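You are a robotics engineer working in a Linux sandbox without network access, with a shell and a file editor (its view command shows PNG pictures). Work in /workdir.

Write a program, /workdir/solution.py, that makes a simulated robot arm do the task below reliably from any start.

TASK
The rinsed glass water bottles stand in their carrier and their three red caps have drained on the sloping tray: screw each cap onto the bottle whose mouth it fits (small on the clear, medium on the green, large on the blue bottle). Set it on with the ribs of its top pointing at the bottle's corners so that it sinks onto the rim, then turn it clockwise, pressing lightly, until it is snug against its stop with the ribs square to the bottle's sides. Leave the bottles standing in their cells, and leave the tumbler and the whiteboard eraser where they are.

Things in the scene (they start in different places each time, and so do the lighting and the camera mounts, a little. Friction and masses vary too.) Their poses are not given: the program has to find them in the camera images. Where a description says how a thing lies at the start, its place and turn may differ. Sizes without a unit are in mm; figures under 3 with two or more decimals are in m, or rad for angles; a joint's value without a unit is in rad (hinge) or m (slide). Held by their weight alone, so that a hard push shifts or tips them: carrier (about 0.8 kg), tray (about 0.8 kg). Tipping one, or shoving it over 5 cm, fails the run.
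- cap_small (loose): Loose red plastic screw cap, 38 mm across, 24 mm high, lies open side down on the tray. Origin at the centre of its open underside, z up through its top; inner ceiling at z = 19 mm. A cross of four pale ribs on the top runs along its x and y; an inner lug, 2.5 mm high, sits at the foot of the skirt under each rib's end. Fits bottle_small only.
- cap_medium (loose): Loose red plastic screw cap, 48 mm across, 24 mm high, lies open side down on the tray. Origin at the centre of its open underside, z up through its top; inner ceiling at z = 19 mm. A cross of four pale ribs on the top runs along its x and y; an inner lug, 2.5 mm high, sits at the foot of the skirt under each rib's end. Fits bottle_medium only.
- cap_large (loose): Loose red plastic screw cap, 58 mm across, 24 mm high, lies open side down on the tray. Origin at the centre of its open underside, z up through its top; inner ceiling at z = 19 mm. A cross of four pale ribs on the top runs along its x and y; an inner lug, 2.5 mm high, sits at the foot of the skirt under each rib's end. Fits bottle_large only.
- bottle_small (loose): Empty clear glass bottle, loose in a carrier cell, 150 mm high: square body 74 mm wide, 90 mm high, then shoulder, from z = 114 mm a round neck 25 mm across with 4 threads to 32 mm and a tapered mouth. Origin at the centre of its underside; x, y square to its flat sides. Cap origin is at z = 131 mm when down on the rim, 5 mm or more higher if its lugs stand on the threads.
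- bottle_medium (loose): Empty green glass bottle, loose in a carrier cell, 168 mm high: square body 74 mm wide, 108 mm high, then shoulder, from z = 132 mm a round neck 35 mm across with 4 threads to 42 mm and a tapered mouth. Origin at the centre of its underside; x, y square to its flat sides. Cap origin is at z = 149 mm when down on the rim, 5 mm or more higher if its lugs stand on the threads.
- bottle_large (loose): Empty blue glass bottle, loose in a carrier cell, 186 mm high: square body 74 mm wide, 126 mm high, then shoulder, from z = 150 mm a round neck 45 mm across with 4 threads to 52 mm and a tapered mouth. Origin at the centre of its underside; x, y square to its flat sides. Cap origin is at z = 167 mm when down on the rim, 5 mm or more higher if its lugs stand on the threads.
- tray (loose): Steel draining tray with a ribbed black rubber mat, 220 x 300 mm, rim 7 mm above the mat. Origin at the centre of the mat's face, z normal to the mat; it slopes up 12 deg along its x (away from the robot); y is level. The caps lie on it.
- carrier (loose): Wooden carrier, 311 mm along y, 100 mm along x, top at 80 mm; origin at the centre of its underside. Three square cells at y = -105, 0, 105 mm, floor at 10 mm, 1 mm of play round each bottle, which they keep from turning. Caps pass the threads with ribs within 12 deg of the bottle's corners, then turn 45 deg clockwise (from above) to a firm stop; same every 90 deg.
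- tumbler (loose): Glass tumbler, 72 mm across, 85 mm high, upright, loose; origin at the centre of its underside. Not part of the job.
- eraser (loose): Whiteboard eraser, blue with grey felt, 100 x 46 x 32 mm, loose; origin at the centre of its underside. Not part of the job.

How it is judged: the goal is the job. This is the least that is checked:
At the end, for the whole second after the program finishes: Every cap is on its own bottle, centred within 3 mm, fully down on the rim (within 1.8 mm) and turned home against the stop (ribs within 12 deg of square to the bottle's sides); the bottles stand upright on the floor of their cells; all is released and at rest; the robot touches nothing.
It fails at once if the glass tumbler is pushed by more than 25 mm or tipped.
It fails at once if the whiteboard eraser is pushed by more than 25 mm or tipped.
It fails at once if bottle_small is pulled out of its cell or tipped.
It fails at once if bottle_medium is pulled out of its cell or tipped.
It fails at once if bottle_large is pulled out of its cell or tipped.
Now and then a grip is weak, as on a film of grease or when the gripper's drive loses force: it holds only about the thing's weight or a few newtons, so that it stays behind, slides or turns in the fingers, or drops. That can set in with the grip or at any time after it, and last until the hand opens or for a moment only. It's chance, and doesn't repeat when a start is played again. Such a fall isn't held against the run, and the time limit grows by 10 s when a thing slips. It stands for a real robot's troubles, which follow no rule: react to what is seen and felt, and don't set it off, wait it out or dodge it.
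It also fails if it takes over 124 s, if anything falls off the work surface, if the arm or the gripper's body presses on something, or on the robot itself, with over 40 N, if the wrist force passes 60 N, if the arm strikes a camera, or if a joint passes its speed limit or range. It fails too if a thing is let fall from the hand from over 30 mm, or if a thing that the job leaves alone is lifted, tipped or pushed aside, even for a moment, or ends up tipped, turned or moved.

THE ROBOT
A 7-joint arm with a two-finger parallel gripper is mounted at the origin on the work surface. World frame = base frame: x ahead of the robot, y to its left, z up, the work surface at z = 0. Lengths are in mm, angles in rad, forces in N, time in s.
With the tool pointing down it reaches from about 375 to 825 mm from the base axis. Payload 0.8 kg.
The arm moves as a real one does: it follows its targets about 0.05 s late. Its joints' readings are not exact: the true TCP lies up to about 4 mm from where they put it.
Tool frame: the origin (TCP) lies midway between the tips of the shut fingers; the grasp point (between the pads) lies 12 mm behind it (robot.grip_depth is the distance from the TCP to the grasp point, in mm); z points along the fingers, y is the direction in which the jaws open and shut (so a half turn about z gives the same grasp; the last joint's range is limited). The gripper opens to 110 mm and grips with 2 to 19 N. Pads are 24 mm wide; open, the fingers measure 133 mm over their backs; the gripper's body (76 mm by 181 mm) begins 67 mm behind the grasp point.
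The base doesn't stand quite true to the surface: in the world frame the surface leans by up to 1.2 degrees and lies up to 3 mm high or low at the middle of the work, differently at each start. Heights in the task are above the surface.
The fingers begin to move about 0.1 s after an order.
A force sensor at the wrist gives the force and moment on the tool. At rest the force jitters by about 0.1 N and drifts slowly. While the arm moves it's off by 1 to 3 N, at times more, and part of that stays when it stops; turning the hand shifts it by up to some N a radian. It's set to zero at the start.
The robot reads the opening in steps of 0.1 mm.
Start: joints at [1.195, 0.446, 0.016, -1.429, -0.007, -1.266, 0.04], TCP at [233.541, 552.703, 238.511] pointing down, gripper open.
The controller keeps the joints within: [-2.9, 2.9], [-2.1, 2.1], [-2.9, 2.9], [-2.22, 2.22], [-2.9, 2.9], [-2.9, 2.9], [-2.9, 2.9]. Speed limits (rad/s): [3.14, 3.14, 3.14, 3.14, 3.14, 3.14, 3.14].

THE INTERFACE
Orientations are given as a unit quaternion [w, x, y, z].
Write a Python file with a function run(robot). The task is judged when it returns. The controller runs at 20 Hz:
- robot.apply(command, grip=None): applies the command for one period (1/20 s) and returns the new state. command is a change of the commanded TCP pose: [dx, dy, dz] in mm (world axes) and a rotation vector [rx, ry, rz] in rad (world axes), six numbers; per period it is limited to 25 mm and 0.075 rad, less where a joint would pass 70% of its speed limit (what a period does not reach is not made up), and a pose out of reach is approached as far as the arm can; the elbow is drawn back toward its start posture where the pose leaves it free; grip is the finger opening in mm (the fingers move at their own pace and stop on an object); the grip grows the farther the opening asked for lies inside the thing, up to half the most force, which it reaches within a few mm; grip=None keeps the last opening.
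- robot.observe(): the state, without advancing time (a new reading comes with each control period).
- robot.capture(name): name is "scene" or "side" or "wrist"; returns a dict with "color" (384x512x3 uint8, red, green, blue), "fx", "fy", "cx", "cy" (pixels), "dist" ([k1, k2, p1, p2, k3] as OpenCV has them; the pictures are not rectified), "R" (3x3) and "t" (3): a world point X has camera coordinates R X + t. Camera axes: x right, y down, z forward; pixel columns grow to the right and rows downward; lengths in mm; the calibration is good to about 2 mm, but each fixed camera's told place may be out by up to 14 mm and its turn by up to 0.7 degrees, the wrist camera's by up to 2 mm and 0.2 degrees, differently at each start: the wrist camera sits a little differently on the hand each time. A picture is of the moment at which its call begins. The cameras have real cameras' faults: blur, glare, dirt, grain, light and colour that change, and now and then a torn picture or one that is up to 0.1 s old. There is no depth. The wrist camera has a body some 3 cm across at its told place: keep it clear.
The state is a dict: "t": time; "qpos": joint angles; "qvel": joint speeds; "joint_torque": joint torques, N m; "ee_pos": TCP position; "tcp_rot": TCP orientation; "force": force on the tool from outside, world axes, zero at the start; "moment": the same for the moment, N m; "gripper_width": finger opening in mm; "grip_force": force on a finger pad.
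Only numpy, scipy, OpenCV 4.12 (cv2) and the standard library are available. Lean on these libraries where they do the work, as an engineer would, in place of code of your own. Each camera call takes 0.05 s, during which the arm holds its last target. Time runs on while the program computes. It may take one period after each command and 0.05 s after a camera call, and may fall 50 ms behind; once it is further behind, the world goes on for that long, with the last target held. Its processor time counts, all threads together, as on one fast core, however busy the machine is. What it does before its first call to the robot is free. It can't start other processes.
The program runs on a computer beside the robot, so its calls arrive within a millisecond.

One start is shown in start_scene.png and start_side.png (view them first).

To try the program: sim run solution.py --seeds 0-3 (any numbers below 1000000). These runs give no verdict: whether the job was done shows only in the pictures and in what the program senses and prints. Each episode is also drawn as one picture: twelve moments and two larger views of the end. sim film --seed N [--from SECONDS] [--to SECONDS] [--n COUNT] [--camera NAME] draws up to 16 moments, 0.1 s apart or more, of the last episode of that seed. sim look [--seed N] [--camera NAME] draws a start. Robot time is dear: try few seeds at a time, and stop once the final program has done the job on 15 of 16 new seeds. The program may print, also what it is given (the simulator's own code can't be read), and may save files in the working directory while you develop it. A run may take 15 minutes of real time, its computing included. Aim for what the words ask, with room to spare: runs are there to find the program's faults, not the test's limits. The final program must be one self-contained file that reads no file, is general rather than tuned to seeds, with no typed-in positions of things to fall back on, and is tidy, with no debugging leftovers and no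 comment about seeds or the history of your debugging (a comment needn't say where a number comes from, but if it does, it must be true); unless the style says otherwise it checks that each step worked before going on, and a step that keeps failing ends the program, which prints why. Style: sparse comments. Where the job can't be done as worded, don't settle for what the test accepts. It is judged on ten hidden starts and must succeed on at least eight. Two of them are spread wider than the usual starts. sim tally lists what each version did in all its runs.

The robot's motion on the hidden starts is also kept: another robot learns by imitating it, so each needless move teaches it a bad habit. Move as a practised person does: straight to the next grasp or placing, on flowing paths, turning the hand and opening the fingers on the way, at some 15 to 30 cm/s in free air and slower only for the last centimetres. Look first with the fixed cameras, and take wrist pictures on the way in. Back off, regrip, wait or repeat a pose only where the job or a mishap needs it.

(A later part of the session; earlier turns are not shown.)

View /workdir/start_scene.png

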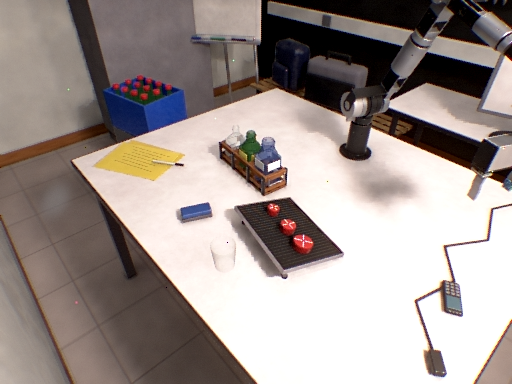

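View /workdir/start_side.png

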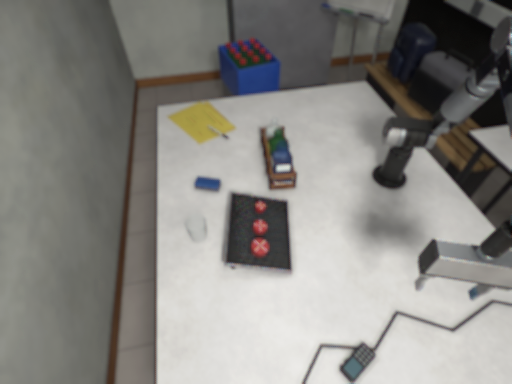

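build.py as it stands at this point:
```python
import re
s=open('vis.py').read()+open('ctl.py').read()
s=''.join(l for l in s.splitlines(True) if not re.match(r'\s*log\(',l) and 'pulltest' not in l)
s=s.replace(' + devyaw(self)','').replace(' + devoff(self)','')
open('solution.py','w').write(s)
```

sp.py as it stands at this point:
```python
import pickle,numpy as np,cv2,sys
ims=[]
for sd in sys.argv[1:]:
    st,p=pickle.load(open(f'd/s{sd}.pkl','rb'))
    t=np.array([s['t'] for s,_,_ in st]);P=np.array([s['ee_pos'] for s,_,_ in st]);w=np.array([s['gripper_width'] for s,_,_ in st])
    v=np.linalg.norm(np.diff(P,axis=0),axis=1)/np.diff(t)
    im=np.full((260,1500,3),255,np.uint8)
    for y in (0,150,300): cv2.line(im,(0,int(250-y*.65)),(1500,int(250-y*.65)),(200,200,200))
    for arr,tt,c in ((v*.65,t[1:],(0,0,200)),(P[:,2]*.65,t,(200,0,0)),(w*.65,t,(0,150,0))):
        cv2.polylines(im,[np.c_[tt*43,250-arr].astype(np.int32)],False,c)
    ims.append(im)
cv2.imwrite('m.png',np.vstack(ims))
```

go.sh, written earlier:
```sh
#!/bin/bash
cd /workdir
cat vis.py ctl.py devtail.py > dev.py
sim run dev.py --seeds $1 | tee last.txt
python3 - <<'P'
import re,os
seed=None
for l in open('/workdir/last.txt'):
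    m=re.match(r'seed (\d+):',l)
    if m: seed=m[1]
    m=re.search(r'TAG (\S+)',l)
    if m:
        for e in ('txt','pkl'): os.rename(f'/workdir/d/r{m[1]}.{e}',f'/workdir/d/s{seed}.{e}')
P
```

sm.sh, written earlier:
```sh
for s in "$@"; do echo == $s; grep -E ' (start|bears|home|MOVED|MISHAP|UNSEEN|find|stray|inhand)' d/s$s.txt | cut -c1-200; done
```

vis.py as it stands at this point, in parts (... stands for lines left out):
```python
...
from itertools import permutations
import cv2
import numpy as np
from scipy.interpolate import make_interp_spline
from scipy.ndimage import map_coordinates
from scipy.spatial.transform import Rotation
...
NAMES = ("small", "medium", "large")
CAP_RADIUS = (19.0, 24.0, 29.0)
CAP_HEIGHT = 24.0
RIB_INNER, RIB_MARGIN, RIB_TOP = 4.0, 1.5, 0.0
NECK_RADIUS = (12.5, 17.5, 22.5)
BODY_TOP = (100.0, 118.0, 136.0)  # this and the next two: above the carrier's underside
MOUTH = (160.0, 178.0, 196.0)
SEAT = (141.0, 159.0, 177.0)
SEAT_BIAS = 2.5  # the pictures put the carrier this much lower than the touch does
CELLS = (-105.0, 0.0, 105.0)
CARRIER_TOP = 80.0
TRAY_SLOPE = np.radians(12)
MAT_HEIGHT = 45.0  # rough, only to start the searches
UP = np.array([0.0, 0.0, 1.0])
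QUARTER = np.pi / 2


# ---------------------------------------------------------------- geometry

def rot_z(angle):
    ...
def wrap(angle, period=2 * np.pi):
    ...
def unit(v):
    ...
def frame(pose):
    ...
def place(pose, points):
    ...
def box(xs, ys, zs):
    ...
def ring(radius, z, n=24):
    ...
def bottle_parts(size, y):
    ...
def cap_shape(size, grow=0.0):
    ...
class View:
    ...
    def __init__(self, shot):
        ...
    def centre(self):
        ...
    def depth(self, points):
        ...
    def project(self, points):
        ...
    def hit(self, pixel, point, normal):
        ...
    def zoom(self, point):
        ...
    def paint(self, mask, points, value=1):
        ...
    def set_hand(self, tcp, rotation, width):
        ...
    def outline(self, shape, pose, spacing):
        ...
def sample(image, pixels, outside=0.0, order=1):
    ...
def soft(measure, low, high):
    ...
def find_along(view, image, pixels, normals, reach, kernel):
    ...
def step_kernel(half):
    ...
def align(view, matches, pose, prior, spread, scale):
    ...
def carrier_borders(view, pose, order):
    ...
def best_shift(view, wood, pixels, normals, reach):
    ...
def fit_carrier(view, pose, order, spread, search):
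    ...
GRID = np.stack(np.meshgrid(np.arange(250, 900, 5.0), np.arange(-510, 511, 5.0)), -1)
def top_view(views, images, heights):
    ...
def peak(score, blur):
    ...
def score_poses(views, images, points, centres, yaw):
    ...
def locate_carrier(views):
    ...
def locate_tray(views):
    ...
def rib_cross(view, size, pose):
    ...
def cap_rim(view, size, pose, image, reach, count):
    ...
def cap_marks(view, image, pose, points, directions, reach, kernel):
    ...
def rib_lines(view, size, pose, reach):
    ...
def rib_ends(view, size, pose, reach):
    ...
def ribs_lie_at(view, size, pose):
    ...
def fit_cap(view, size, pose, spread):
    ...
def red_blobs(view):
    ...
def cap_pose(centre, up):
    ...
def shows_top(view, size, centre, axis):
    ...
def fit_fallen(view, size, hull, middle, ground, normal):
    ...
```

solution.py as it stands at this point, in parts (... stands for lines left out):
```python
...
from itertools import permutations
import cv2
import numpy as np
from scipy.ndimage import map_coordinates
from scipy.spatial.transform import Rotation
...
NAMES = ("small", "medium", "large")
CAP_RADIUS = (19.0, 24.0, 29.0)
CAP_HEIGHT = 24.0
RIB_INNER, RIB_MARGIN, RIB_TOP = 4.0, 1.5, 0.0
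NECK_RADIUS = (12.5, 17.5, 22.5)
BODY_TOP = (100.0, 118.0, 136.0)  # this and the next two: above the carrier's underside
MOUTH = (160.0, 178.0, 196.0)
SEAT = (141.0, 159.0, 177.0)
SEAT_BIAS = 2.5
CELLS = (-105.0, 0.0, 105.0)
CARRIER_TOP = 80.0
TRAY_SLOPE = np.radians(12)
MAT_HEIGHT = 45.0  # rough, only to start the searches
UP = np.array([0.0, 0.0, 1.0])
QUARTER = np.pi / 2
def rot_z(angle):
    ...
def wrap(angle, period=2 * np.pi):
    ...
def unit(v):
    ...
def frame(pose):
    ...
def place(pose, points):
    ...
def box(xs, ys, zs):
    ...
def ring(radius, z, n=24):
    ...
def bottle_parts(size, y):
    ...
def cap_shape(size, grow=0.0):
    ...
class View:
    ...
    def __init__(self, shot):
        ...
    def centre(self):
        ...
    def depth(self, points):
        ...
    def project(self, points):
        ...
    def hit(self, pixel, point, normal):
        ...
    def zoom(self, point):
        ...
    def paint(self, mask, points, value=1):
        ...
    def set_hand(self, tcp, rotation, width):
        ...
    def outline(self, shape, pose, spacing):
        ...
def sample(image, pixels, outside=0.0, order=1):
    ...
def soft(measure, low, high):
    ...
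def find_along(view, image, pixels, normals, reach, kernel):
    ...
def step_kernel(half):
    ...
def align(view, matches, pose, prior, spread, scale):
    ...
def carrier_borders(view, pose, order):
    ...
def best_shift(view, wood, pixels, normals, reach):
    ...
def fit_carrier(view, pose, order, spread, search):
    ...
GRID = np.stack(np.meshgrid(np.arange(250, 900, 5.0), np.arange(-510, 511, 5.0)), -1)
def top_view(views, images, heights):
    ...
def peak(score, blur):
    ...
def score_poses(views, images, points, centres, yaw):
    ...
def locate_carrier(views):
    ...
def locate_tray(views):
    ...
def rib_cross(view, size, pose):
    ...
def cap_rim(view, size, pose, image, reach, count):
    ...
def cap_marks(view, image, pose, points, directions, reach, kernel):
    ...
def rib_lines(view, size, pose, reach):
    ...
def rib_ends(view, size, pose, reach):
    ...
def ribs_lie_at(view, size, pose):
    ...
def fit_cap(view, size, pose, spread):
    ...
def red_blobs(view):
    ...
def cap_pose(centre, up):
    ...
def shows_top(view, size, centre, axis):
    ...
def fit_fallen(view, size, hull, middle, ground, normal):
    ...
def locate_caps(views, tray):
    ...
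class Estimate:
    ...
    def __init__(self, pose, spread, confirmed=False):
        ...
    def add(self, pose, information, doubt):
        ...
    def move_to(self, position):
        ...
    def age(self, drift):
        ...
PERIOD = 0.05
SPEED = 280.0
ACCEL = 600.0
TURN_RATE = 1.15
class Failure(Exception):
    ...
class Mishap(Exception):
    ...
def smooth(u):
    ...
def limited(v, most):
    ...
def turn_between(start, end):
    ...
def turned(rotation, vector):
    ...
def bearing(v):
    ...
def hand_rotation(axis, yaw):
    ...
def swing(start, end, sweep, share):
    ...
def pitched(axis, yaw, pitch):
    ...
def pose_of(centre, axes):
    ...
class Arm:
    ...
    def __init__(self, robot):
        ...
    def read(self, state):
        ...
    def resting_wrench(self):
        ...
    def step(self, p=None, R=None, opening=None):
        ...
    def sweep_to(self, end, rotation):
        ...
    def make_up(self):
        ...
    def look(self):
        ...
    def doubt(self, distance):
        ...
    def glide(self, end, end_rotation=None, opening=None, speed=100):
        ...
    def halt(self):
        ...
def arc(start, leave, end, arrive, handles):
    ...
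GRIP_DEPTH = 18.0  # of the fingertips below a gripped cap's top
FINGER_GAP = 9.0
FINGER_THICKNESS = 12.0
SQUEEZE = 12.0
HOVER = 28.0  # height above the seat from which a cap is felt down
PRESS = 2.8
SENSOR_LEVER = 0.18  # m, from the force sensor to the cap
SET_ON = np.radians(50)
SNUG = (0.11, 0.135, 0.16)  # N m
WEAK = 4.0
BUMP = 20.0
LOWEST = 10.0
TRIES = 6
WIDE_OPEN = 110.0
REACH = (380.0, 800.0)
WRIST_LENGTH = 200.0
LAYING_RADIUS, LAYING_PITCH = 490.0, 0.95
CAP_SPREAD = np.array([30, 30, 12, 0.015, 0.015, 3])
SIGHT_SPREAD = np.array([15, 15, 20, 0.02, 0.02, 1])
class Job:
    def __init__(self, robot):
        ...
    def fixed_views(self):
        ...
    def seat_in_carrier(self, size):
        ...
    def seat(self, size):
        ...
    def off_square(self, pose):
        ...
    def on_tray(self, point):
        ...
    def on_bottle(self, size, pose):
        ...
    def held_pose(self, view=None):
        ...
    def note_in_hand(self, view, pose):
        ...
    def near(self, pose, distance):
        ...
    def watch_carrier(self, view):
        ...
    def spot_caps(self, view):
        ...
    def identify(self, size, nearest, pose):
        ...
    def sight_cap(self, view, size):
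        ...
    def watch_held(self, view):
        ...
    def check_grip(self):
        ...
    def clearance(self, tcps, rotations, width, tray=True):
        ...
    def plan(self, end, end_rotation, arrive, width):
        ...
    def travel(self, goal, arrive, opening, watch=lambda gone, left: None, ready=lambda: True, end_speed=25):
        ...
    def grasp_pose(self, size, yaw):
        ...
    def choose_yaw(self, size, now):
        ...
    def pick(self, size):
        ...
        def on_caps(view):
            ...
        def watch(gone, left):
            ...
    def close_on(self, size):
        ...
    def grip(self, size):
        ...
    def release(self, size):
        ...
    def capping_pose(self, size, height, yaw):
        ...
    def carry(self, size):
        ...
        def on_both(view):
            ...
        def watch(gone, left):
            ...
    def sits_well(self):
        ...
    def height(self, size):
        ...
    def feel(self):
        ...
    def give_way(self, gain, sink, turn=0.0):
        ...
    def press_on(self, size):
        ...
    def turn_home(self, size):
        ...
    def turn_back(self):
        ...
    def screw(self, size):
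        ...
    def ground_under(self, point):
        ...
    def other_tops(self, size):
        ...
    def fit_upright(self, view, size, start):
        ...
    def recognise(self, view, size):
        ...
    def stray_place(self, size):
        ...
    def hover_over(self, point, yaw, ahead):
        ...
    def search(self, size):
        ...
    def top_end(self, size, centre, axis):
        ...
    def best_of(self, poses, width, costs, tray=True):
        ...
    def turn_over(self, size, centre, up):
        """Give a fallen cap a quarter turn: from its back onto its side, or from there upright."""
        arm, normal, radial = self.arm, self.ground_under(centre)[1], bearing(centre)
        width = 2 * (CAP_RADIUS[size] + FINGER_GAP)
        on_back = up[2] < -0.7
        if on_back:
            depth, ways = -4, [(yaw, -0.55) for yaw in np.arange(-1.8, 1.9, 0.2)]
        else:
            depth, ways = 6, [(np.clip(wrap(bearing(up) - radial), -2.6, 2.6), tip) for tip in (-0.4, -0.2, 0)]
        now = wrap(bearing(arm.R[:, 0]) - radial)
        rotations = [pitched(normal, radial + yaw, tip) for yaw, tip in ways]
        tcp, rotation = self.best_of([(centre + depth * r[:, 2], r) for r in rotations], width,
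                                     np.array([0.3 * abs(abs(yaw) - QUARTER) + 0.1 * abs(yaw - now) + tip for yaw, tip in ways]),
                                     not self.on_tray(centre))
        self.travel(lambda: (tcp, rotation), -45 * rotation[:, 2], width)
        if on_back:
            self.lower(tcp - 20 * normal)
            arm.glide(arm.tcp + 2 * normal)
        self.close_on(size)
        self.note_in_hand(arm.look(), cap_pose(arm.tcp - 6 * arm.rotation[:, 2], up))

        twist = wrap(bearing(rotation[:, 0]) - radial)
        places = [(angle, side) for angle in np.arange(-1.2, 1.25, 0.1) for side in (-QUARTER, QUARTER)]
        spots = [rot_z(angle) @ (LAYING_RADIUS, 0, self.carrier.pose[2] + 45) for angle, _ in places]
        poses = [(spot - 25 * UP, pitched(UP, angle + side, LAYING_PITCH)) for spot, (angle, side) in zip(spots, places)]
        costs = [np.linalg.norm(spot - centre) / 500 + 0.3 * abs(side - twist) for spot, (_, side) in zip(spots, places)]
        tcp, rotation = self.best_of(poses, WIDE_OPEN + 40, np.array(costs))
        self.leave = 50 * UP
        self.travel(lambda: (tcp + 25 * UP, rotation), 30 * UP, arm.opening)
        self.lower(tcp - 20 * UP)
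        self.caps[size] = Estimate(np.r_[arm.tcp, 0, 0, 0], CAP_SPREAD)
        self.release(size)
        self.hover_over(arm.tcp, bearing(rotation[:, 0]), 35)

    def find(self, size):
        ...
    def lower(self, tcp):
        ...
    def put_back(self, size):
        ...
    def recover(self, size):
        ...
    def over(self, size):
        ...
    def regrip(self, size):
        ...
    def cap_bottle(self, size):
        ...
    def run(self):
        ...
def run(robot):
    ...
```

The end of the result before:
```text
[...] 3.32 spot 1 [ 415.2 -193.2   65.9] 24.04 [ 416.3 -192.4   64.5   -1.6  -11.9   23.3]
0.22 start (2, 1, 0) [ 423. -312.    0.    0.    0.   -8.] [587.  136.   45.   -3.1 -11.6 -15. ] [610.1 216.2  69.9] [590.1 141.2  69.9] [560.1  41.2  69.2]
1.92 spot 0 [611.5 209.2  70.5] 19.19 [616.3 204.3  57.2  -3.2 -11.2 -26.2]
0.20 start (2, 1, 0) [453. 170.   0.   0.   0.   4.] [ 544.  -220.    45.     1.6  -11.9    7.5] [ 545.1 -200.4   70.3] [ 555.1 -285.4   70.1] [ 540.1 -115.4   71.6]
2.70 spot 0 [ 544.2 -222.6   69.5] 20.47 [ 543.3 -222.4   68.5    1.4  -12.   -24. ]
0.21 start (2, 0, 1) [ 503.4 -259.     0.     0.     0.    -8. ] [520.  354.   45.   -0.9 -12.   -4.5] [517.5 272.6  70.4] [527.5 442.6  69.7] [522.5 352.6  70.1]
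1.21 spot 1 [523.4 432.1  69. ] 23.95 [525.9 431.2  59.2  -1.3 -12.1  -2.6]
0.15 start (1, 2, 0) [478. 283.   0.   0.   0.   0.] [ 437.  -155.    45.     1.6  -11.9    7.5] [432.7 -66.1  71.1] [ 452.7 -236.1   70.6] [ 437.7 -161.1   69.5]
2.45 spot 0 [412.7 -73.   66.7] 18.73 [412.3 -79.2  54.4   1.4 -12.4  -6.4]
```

```bash
cd /workdir && python3 build.py && cat > co.py <<'P'
import pickle,numpy as np,solution as S
np.set_printoptions(precision=0,suppress=True,linewidth=200)
for sd in list(range(1,10))+list(range(17,25)):
    st,p=pickle.load(open(f'd/s{sd}.pkl','rb'))
    v=[S.View(c) for n,_,c in p if n!='wrist'][:2]
    truth={}
    for s,_,_ in st:
        if s['grip_force']>8:
            k=int(round((s['gripper_width']-37.5)/10))
            if 0<=k<3: truth.setdefault(k,np.array(s['ee_pos'])+[-3.7,0,17])
    out=[]
    for h in (45,38):
        S.MAT_HEIGHT=h
        caps=S.locate_caps(v,S.locate_tray(v))
        out.append(np.array([caps[k][:3]-truth[k] for k in sorted(truth)]).ravel())
    print(sd,*out)
P
python3 co.py
```

```text
1 [18. 14.  0. 24. 23.  1. 19. 22.  3.] [15.  9. -6. 16. 13. -6. 16. 12. -2.]
2 [] []
3 [20. 11.  6. 14. 11.  8. 22. 21. 12.] [17.  7. -0. 11.  1.  1. 14. 11.  4.]
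4 [ 4. -4.  2.  5. -6.  5.  5. -5.  5.] [ -3.  -9.  -6.  -2. -11.  -3.  -3. -10.  -4.]
5 [11.  9.  5. 12.  9.  6. 12.  9. 10.] [ 9.  4. -2.  9.  4. -0.  9.  4.  3.]
6 [17. 17.  2. 18. 20.  2. 18. 15.  4.] [10. 12. -6. 15. 14. -5. 10.  9. -4.]
7 [ 6. 14.  9. 11. 22.  9.  7. 11.  8.] [-2.  4.  0.  8. 18.  3.  4.  7.  1.]
8 [15.  1.  1. 12.  0.  0.  9. -1.  1.] [ 7. -4. -4.  4. -4. -5.  7. -6. -2.]
9 [14. 41. 12.] [11. 31.  5.]
17 [13.  3.  3.  5. -3. -0. 13.  2. -0.] [10. -3. -4.  2. -9. -7. 10. -4. -7.]
18 [16. 33.  8. 14. 31.  4. 12. 27.  3.] [18. 28.  3. 12. 21. -1. 10. 23. -1.]
19 [23. 17. 12. 20. 12. 13. 22. 23. 13.] [16.  7.  2. 12.  3.  3. 20. 14.  4.]
20 [17.  7.  4. 20.  5.  5.  8. -4.  4.] [ 9. -3. -2. 12. -5. -2.  5. -9. -2.]
21 [-3.  8.  8. -1. 11.  6. -8. -1.  4.] [-6.  4.  1. -3.  6. -1. -6. -0. -3.]
22 [ 1. 28.  6.  2. 28.  6.  6. 29. 11.] [-2. 23. -1. -1. 23. -0.  4. 20.  5.]
23 [ 7.  8.  4.  5.  8.  8.  9. 12.  8.] [-0.  3. -4.  3.  2.  2.  6.  6.  2.]
24 [20. 11. 14. 20. 11. 14. 15.  3. 10.] [13.  2.  6. 13.  2.  5.  7. -6.  1.]
```

```bash
cd /workdir && sed -i 's/^MAT_HEIGHT = 45.0/MAT_HEIGHT = 39.0/' vis.py && echo "DEV={'pull':1}" > devcfg.py && ./go.sh 23; sh sm.sh 23; echo "DEV={}" > devcfg.py; ./go.sh 21,24,25; sh sm.sh 21 24 25;  python3 sp.py 21 24 25
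```

View /workdir/m.png

```text
seed 23: ran (33.22 s, 0.07 s of it while the program computed)
  peaks (forces smoothed over 0.04 s; joint_speed as a share of its limit): {'wrist_N': 8.53, 'joint_speed': 0.4}
  printed:
    All three caps are screwed home.
    TAG 8299_99152
seed 23 drawn, picture: /workdir/pics/film_55_23.png
1 run
== 23
0.23 start (2, 0, 1) [ 503.4 -259.     0.     0.     0.    -8. ] [519.  341.   39.   -0.9 -12.   -4.5] [514.6 266.9  63.8] [524.6 436.9  63.1] [519.6 346.9  63.6]
2.73 inhand True [ -0.8   0.4 -17.2]
7.03 bears 1 [-0.6  0.7  7.6]
8.57 home 1 True -3.47 [-1.8  1.6  7.7] [ -0.8   0.4 -17.2]
9.22 pull [ 0.3 -1.5  1.1 -6.   3.6 -6.   5.7 -5.9]
12.97 inhand True [ -0.3   0.4 -15.5]
16.98 bears 0 [-0.3  0.2  6.3]
18.68 home 0 True -5.46 [-1.1  1.3  6.5] [ -0.3   0.4 -15.5]
19.32 pull [ 0.1 -1.1  1.  -6.3  3.3 -5.9  5.1 -6. ]
23.77 inhand True [  0.2   0.8 -16.1]
26.27 MOVED [  1.2   0.3 -17.8] [-0.6 -1.5  1.5] 9.50
28.52 bears 2 [-0.6  1.   6.9]
30.12 home 2 True -4.04 [-1.1  1.1  7. ] [  1.2   0.3 -17.8]
30.77 pull [ 0.4 -4.6  1.5 -7.4  4.2 -7.7  5.9 -7.5]
seed 21: ran (33.26 s, 0.06 s of it while the program computed)
  peaks (forces smoothed over 0.04 s; joint_speed as a share of its limit): {'wrist_N': 7.69, 'joint_speed': 0.3}
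  printed:
    19.9 s, large cap: the cap did not come to its stop
    All three caps are screwed home.
    TAG 11019_99154
seed 24: ran (31.45 s, 0.05 s of it while the program computed)
  peaks (forces smoothed over 0.04 s; joint_speed as a share of its limit): {'wrist_N': 8.72, 'joint_speed': 0.69}
  printed:
    All three caps are screwed home.
    TAG 11024_99153
seed 25: ran (29.7 s, 0.05 s of it while the program computed)
  peaks (forces smoothed over 0.04 s; joint_speed as a share of its limit): {'wrist_N': 7.67, 'joint_speed': 0.33}
  printed:
    All three caps are screwed home.
    TAG 11022_99154
seed 21 drawn, picture: /workdir/pics/film_58_21.png
seed 24 drawn, picture: /workdir/pics/film_58_24.png
seed 25 drawn, picture: /workdir/pics/film_58_25.png
3 run
== 21
0.21 start (2, 1, 0) [ 423. -312.    0.    0.    0.   -8.] [586.  131.   39.   -3.1 -11.6 -15. ] [612.1 216.8  64.2] [592.1 136.8  64.5] [562.1  41.8  63.5]
3.36 inhand True [ -0.6   0.1 -17.7]
7.51 bears 0 [1.3 0.6 0.3]
9.11 home 0 True -4.21 [0.9 0.9 0.8] [ -0.6   0.1 -17.7]
12.46 inhand True [ -0.    0.2 -16. ]
17.01 bears 2 [ 0.8  1.  -0. ]
19.71 MOVED [ -3.   0. -19.] [3.3 0.4 9.8] 9.50
19.71 home 2 False -3.17 [ 2.5  3.3 -2. ] [ -3.   0. -19.]
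19.91 MISHAP large cap: the cap did not come to its stop
20.06 find (array([ 424.6, -407. ,  196.1]), array([-0. , -0.1,  1. ]))
20.21 find (array([ 424.5, -406.9,  196.2]), array([-0. , -0.1,  1. ]))
21.21 inhand True [  1.3   0.2 -20.3]
21.46 bears 2 [ 2.7  2.6 -0.4]
21.71 home 2 True -3.51 [ 2.4  2.6 -0.4] [  1.3   0.2 -20.3]
25.46 inhand True [ -0.5   0.2 -16.8]
29.71 bears 1 [1.9 0.5 0.8]
31.31 home 1 True -4.08 [2.5 0.3 1.1] [ -0.5   0.2 -16.8]
== 24
0.15 start (1, 2, 0) [478. 283.   0.   0.   0.   0.] [ 436.  -165.    39.     1.9  -11.9    9. ] [424.7 -70.6  64.3] [ 449.7 -240.6   63.9] [ 434.7 -165.6   63.2]
4.10 inhand True [ -1.   -1.3 -16. ]
8.10 bears 0 [0.3 0.  6.2]
9.95 home 0 True -4.74 [-0.3 -1.4  6.2] [ -1.   -1.3 -16. ]
13.80 inhand False [ -0.1   0.5 -17.4]
14.15 MOVED [ -1.2  -1.4 -16.1] [-1.4 -1.4  0.8] 9.50
18.10 bears 2 [-2.3 -1.5  1.7]
19.65 home 2 True -3.24 [-3.2 -3.   1.7] [ -1.2  -1.4 -16.1]
23.70 inhand True [ -2.6  -1.3 -15.5]
28.00 bears 1 [-1.4 -0.   1.1]
29.50 home 1 True -3.07 [-1.5 -1.9  1.3] [ -2.6  -1.3 -15.5]
== 25
0.20 start (1, 0, 2) [ 445.3 -317.3    0.     0.     0.    -4. ] [488.  151.   39.    1.9 -11.9   9. ] [488.6 149.8  63.6] [508.6  74.8  65.3] [483.6 239.8  65.6]
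3.00 inhand True [ -0.4  -1.3 -16.7]
4.90 MOVED [-1.3 -1.1 -9.9] [-0.5  0.4  0.3] 9.50
7.15 bears 2 [ 1.3 -1.2  2.8]
9.00 home 2 True -3.97 [1.4 0.2 3. ] [-1.3 -1.1 -9.9]
11.85 inhand True [  0.1  -1.1 -14. ]
16.35 bears 1 [0.2 0.5 0.3]
17.90 home 1 True -3.60 [1.  0.6 0.9] [  0.1  -1.1 -14. ]
21.80 inhand True [  2.7  -1.2 -16.2]
26.10 bears 0 [ 0.4 -0.3  0.6]
27.75 home 0 True -4.87 [ 2. -0.  1.] [  2.7  -1.2 -16.2]
```

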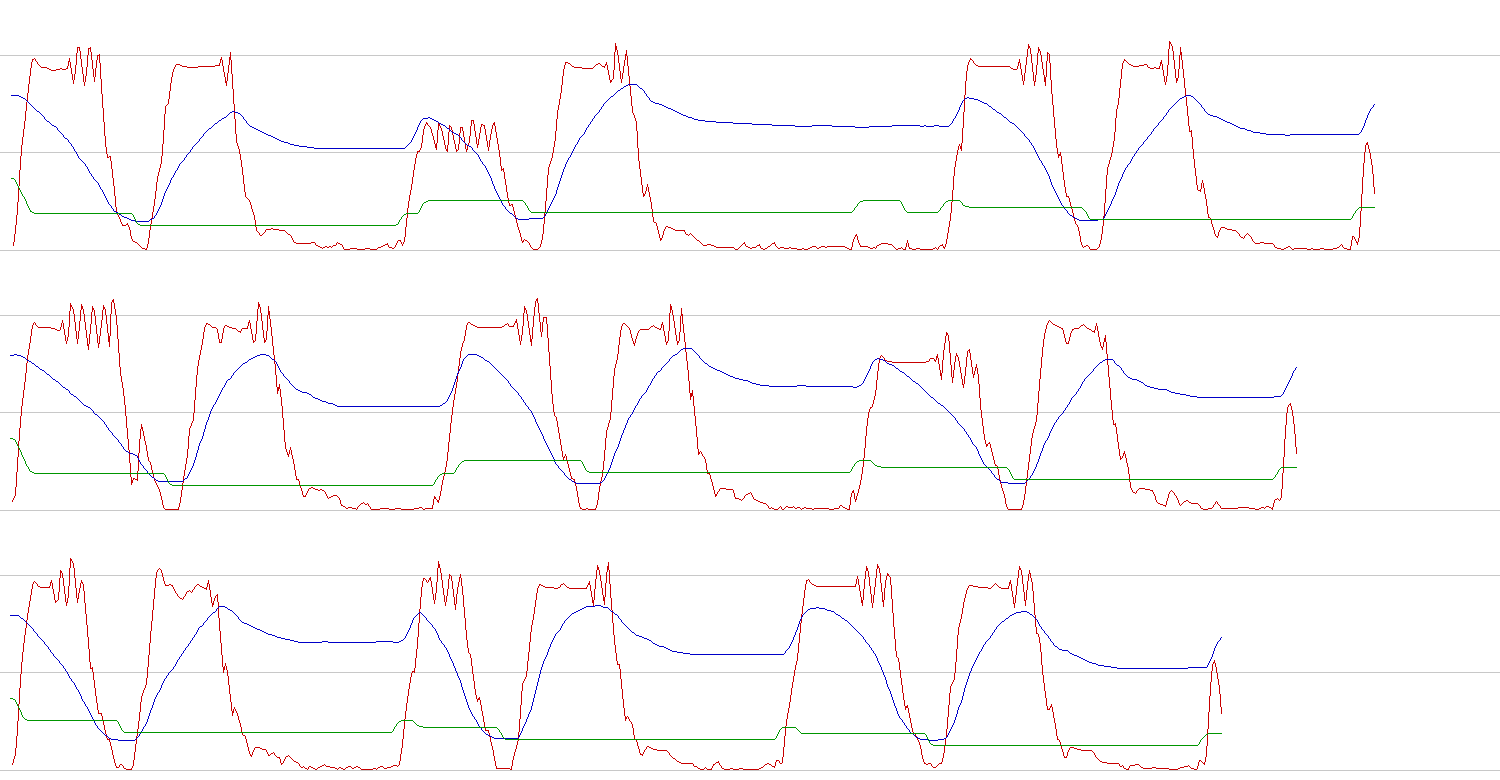

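```bash
cd /workdir && sed -i 's/^SEAT_BIAS = 2.5  # .*/SEAT_BIAS = 3.5  # the pictures put the seats about this much lower than the touch does/' vis.py && python3 build.py && grep -n "log(\|dev\|D(\|seed\|pulltest" solution.py; python3 -m pyflakes solution.py 2>&1 | head; python3 - <<'P'
import pickle,numpy as np,ast,re
src=open('solution.py').read()
names={n.id for n in ast.walk(ast.parse(src)) if isinstance(n,ast.Name) and isinstance(n.ctx,ast.Store)}|{n.name for n in ast.walk(ast.parse(src)) if isinstance(n,(ast.FunctionDef,ast.ClassDef))}
print('used once:',[n for n in names if len(re.findall(r'\b'+n+r'\b',src))<2])
for f in ast.walk(ast.parse(src)):
    if isinstance(f,ast.FunctionDef):
        ld={n.id for n in ast.walk(f) if isinstance(n,ast.Name) and isinstance(n.ctx,ast.Load)}
        st={n.id for n in ast.walk(f) if isinstance(n,ast.Name) and isinstance(n.ctx,ast.Store)}|{a.arg for a in f.args.args}
        if st-ld-{'_','self'}: print(f.name,st-ld-{'_','self'})
for sd in range(17,26):
    st,p=pickle.load(open(f'd/s{sd}.pkl','rb'))
    P=np.array([s['ee_pos'] for s,_,_ in st]);G=P[P[:,2]<58]
    d=np.linalg.norm(P[:,None,:2]-G[None,:,:2],axis=2).min(1)
    print(sd,[int(P[d>r,2].min()) for r in (20,40,70)])
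P
grep -n "#" solution.py; awk 'length>125' solution.py
```

```text
165:    response = cv2.filter2D(profile, -1, np.float32([kernel]))[:, half:-half]
used once: []
on_caps {'sightings'}
watch {'gone'}
on_both {'looks', 'sightings'}
17 [106, 116, 131]
18 [106, 112, 151]
19 [99, 106, 120]
20 [89, 112, 121]
21 [98, 108, 117]
22 [123, 151, 151]
23 [101, 109, 131]
24 [101, 109, 118]
25 [106, 118, 135]
17:BODY_TOP = (100.0, 118.0, 136.0)  # this and the next two: above the carrier's underside
20:SEAT_BIAS = 3.5  # the pictures put the seats about this much lower than the touch does
24:MAT_HEIGHT = 39.0  # rough, only to start the searches
29:# ---------------------------------------------------------------- geometry
79:# ---------------------------------------------------------------- pictures
99:        self.crimson = (r - 2 * g + b) / total  # high on the caps, nil on wood
133:        self.hidden[-64:] = 1  # the gripper's body
200:# ---------------------------------------------------------------- carrier
256:# ---------------------------------------------------------------- first look
327:# ---------------------------------------------------------------- caps
433:    if pale.mean() < 0.03:  # no ribs show
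496:# ---------------------------------------------------------------- arm
502:BUMP = 18.0  # N of unexpected force
585:        turn[2] = np.clip(turn[2], base - 0.085, base + 0.085)  # the last joint undoes the base's swing
652:# ---------------------------------------------------------------- the job
654:GRIP_DEPTH = 18.0  # of the fingertips below a gripped cap's top
658:HOVER = 28.0  # height above the seat from which a cap is felt down
660:SENSOR_LEVER = 0.18  # m, from the force sensor to the cap
661:SET_ON = np.radians(50)  # ribs to the bottle's sides: at its corners, leaving the most gap to turn into
662:SNUG = (0.11, 0.135, 0.16)  # N m against the stop
663:WEAK = 4.0  # N of grip force
664:LOWEST = 10.0  # the hand goes no farther below a seat
722:    # ------------------------------------------------------------ watching
808:    # ------------------------------------------------------------ moving
898:    # ------------------------------------------------------------ picking
972:    # ------------------------------------------------------------ capping
1039:            yielding = yielding + 1 if centred and press > 1.2 else 0  # the cap creeps up in a weak grip
1085:    # ------------------------------------------------------------ mishaps
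1287:    # ------------------------------------------------------------ the whole
                                     np.array([0.3 * abs(abs(yaw) - QUARTER) + 0.1 * abs(yaw - now) + tip for yaw, tip in ways]),
```

```bash
cd /workdir && python3 - <<'P'
s=open('ctl.py').read()
def rep(a,b):
    global s
    assert s.count(a)==1,a
    s=s.replace(a,b)
rep("# ribs to the bottle's sides: at its corners, leaving the most gap to turn into","# ribs just short of the corners, so that the turn sweeps the threads' gaps")
rep('''        tcp, rotation = self.best_of([(centre + depth * r[:, 2], r) for r in rotations], width,
                                     np.array([0.3 * abs(abs(yaw) - QUARTER) + 0.1 * abs(yaw - now) + tip for yaw, tip in ways]),
                                     not self.on_tray(centre))
''','''        poses = [(centre + depth * r[:, 2], r) for r in rotations]
        costs = [0.3 * abs(abs(yaw) - QUARTER) + 0.1 * abs(yaw - now) + tip for yaw, tip in ways]
        tcp, rotation = self.best_of(poses, width, np.array(costs), not self.on_tray(centre))
''')
open('ctl.py','w').write(s)
P
python3 build.py && sim run solution.py --seeds 100-103
```

```text
seed 100: ran (28.65 s)
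  peaks (forces smoothed over 0.04 s; joint_speed as a share of its limit): {'wrist_N': 7.44, 'joint_speed': 0.27}
  printed:
    All three caps are screwed home.
seed 101: ran (39.28 s, 0.08 s of it while the program computed)
  peaks (forces smoothed over 0.04 s; joint_speed as a share of its limit): {'wrist_N': 6.65, 'joint_speed': 0.64}
  printed:
    20.8 s, small cap: the cap did not come to its stop
    33.6 s, large cap: the cap did not come to its stop
    All three caps are screwed home.
seed 102: ran (30.87 s, 0.07 s of it while the program computed)
  peaks (forces smoothed over 0.04 s; joint_speed as a share of its limit): {'wrist_N': 8.07, 'joint_speed': 0.27}
  printed:
    All three caps are screwed home.
seed 103: ran (33.52 s, 0.07 s of it while the program computed)
  peaks (forces smoothed over 0.04 s; joint_speed as a share of its limit): {'wrist_N': 6.37, 'joint_speed': 0.58}
  printed:
    All three caps are screwed home.
seed 100 drawn, picture: /workdir/pics/film_62_100.png
seed 101 drawn, picture: /workdir/pics/film_62_101.png
seed 102 drawn, picture: /workdir/pics/film_62_102.png
seed 103 drawn, picture: /workdir/pics/film_62_103.png
4 run
```

View /workdir/pics/film_62_101.png

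```bash
cd /workdir && cat > ends.py <<'P'
import sys,glob,cv2,numpy as np,os
ims=[]
for sd in sys.argv[1:]:
    f=max(glob.glob(f'pics/film_*_{sd}.png'),key=os.path.getmtime);im=cv2.imread(f)
    e=im[675:].copy();cv2.putText(e,sd,(10,440),0,1,(0,255,255),2)
    ims.append(np.hstack([e,cv2.resize(im[450:675,900:],(600,450))]))
cv2.imwrite('m.png',np.vstack(ims))
P
python3 ends.py 100 102 103
```

View /workdir/m.png

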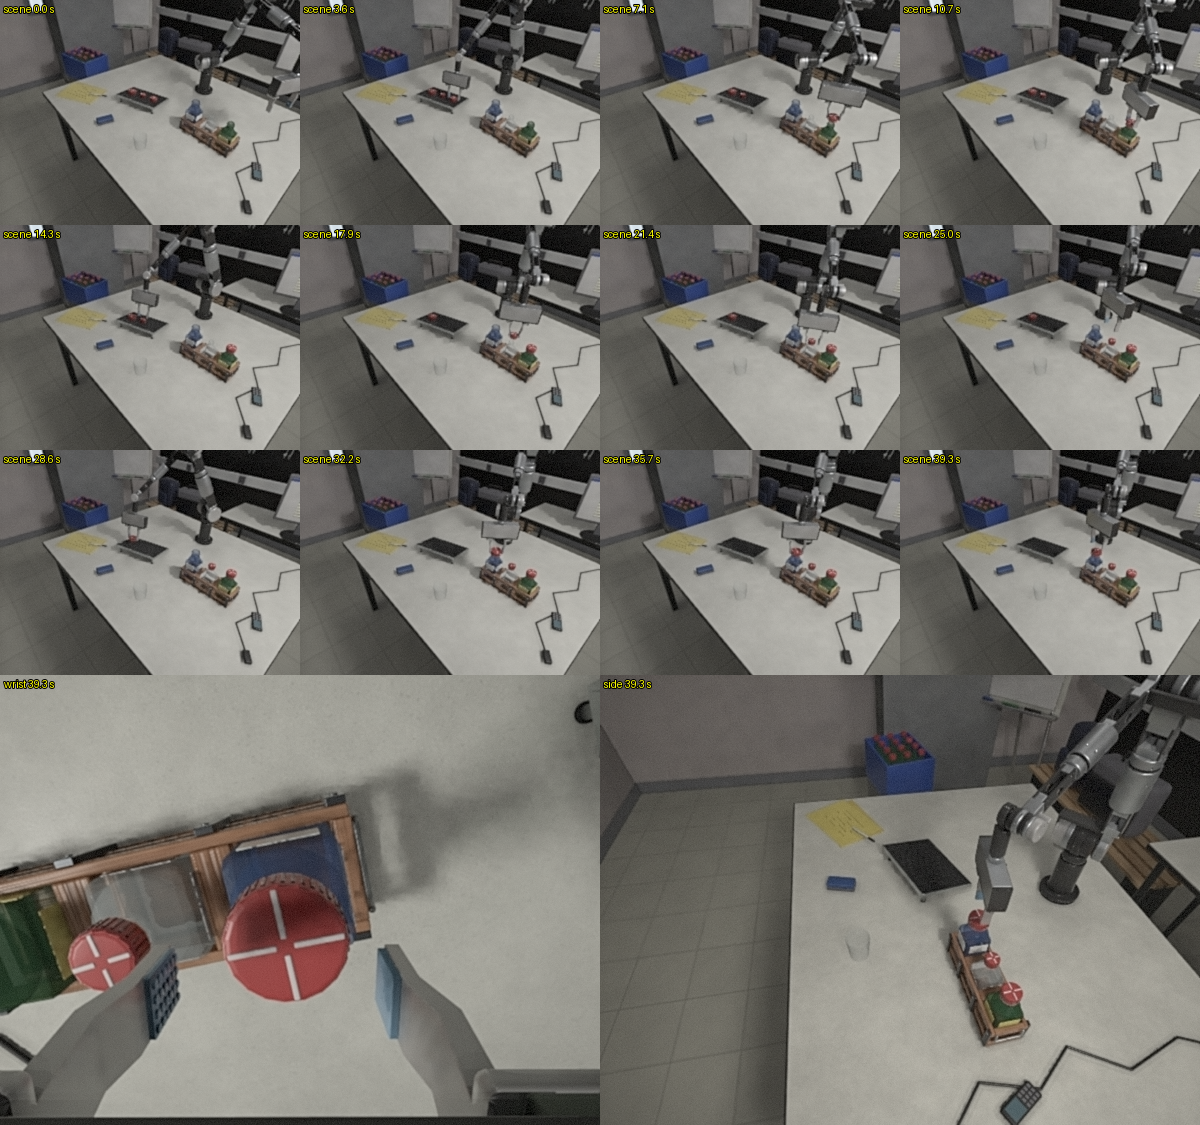

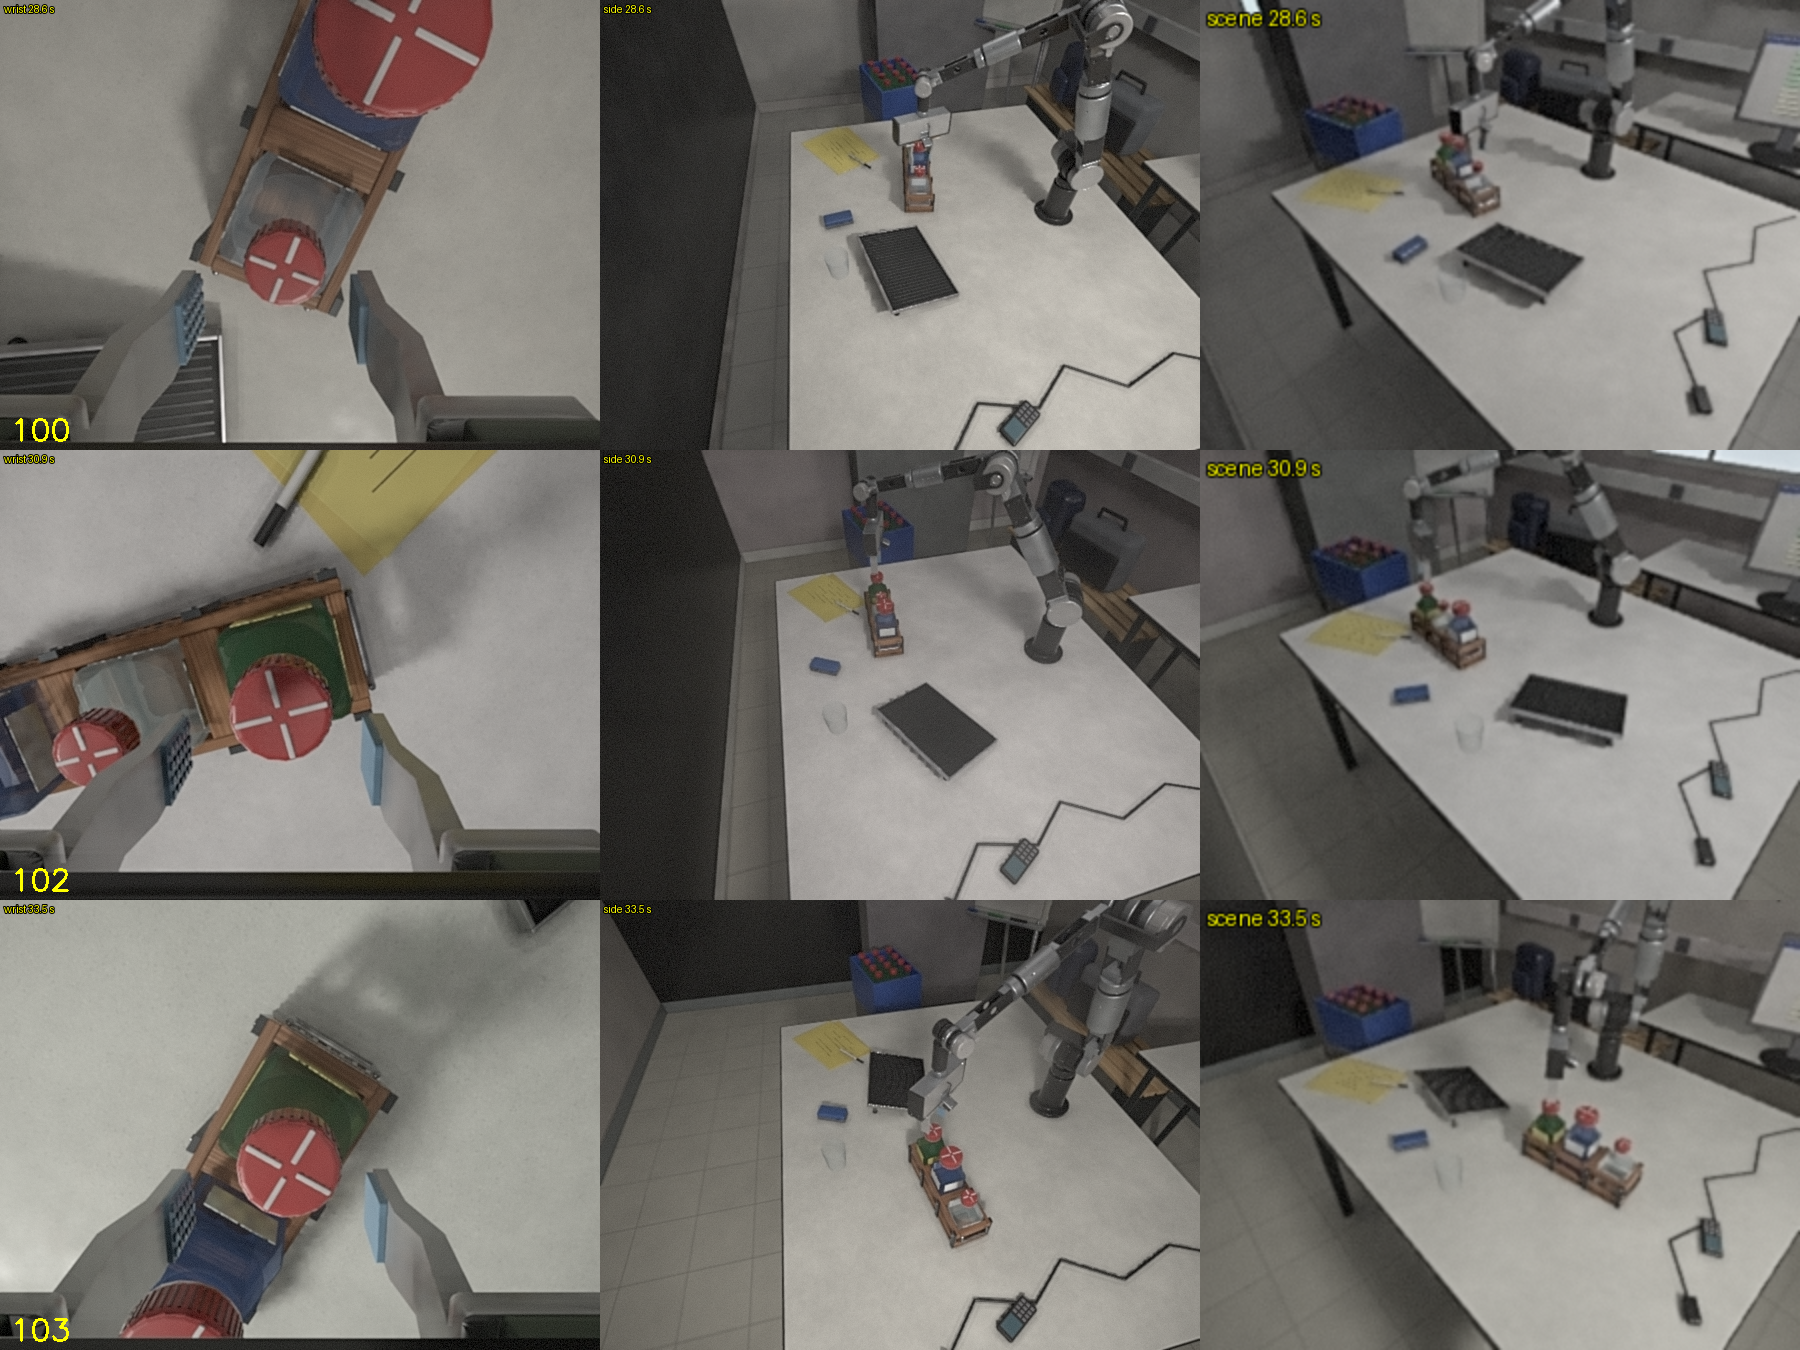

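```bash
cd /workdir && ./go.sh 101; sh sm.sh 101; grep carrier d/s101.txt | cut -c1-200
```

```text
seed 101: ran (33.77 s, 0.07 s of it while the program computed)
  peaks (forces smoothed over 0.04 s; joint_speed as a share of its limit): {'wrist_N': 6.81, 'joint_speed': 0.65}
  printed:
    All three caps are screwed home.
    TAG 32343_99152
seed 101 drawn, picture: /workdir/pics/film_63_101.png
1 run
== 101
0.22 start (2, 0, 1) [413. 318.   0.   0.   0.   0.] [ 461.  -189.    39.     3.7  -11.4   18. ] [ 466.  -185.9   64.7] [ 441.  -100.9   65.3] [ 496.  -260.9   65.9]
4.12 inhand True [ -0.6   0.2 -16. ]
9.22 bears 1 [-0.8  0.4 -4.1]
10.97 home 1 True -4.17 [-1.6  1.5 -4. ] [ -0.6   0.2 -16. ]
15.02 inhand True [ -1.4   0.2 -17.1]
19.17 bears 0 [-0.8  2.3  4.6]
21.62 home 0 True -5.25 [-1.2  1.6 -2.4] [ -1.4   0.2 -17.1]
25.67 inhand True [ -0.5   0.2 -18.1]
30.27 bears 2 [-2.6  0.2 -1.8]
31.82 home 2 True -3.47 [-3.2  1.6 -1.6] [ -0.5   0.2 -18.1]
1.12 carrier [411.9 322.9  -3.8   0.    0.    2.2] [411.8 323.4  -7.6   0.1   0.2   2.2] False
1.37 carrier [411.7 323.1  -5.4   0.    0.    2.1] [411.4 323.   -8.    0.    0.2   2. ] False
1.62 carrier [411.6 323.1  -5.8   0.    0.    2. ] [411.5 323.   -7.    0.2  -0.1   1.7] False
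1.87 carrier [411.5 323.   -5.9   0.    0.    1.9] [411.  322.4  -6.6  -0.2   0.    1.7] False
6.07 carrier [410.9 324.1  -5.7   0.   -0.    1.9] [409.9 327.2  -5.8   0.2  -0.3   2.1] (array([407.2, 428.9, 180.8]), array([404.9, 431.6, 181. ]))
6.32 carrier [410.6 324.6  -5.5   0.   -0.    2. ] [409.8 326.9  -4.5   0.   -0.2   2.3] (array([406.8, 429.5, 181.1]), array([405.1, 431.8, 182. ]))
6.57 carrier [410.5 325.1  -4.8   0.   -0.1   2.1] [410.7 326.7  -0.4  -0.1  -0.5   2.8] (array([406.5, 430. , 181.7]), array([404. , 432. , 185.8]))
6.82 carrier [410.6 326.   -4.4   0.   -0.1   2.3] [411.6 326.6  -2.8   0.1  -0.6   3. ] (array([405.9, 430.8, 182.2]), array([404. , 431.1, 183.8]))
7.02 carrier [410.7 326.3  -4.2   0.1  -0.2   2.7] [410.9 326.6  -3.4   0.1  -0.2   3.1] (array([405.3, 431. , 182.4]), array([404.4, 431.1, 183.3]))
7.22 carrier [410.7 326.4  -4.1   0.1  -0.1   2.9] [410.4 326.6  -3.6   0.2   0.    3.1] (array([405. , 431. , 182.6]), array([404.8, 430.9, 183.2]))
16.87 carrier [410.4 326.3  -4.    0.1  -0.1   2.8] [408.6 326.3  -3.5   0.3  -0.2   2.4] (array([410. , 326. , 164.5]), array([407.9, 325.5, 165. ]))
17.12 carrier [410.3 326.3  -3.9   0.1  -0.1   2.8] [409.3 327.3  -2.7   0.2  -0.2   2.3] (array([409.9, 326. , 164.6]), array([408.8, 326.7, 165.8]))
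17.37 carrier [410.4 326.4  -3.7   0.1  -0.2   2.8] [411.3 326.3  -1.5   0.   -0.7   2.3] (array([409.9, 326.1, 164.8]), array([409.2, 326.2, 167. ]))
17.62 carrier [410.4 326.3  -3.6   0.1  -0.2   2.8] [410.4 325.7  -2.7  -0.3  -0.1   2.6] (array([410. , 326.1, 164.9]), array([410. , 326.6, 165.8]))
17.82 carrier [410.3 326.1  -3.7   0.   -0.1   2.8] [409.5 325.5  -4.2  -0.4   0.2   2.7] (array([409.9, 326. , 164.8]), array([410.2, 326.6, 164.3]))
18.02 carrier [410.2 326.1  -3.7  -0.   -0.1   2.8] [409.3 325.5  -3.8  -0.5   0.4   2.8] (array([410. , 326.1, 164.8]), array([410.5, 327. , 164.7]))
27.72 carrier [410.1 326.   -3.6  -0.   -0.1   2.8] [408.5 325.8  -1.8  -0.3  -0.3   2.7] (array([414.9, 221.2, 201. ]), array([412.2, 221.9, 203.2]))
27.97 carrier [409.9 326.   -3.9  -0.   -0.    2.7] [407.6 327.5 -10.1  -0.    0.6   2.5] (array([414.8, 221.3, 200.7]), array([414.2, 222.6, 194.4]))
28.17 carrier [409.9 326.   -4.1  -0.   -0.    2.7] [409.5 326.5  -7.6   0.1   0.4   2. ] (array([414.8, 221.2, 200.4]), array([414.6, 221.1, 196.6]))
28.37 carrier [409.8 326.   -4.4  -0.    0.    2.7] [408.1 325.4 -10.8   0.    0.8   2.2] (array([414.8, 221.2, 200.2]), array([415.1, 220.4, 193.6]))
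```

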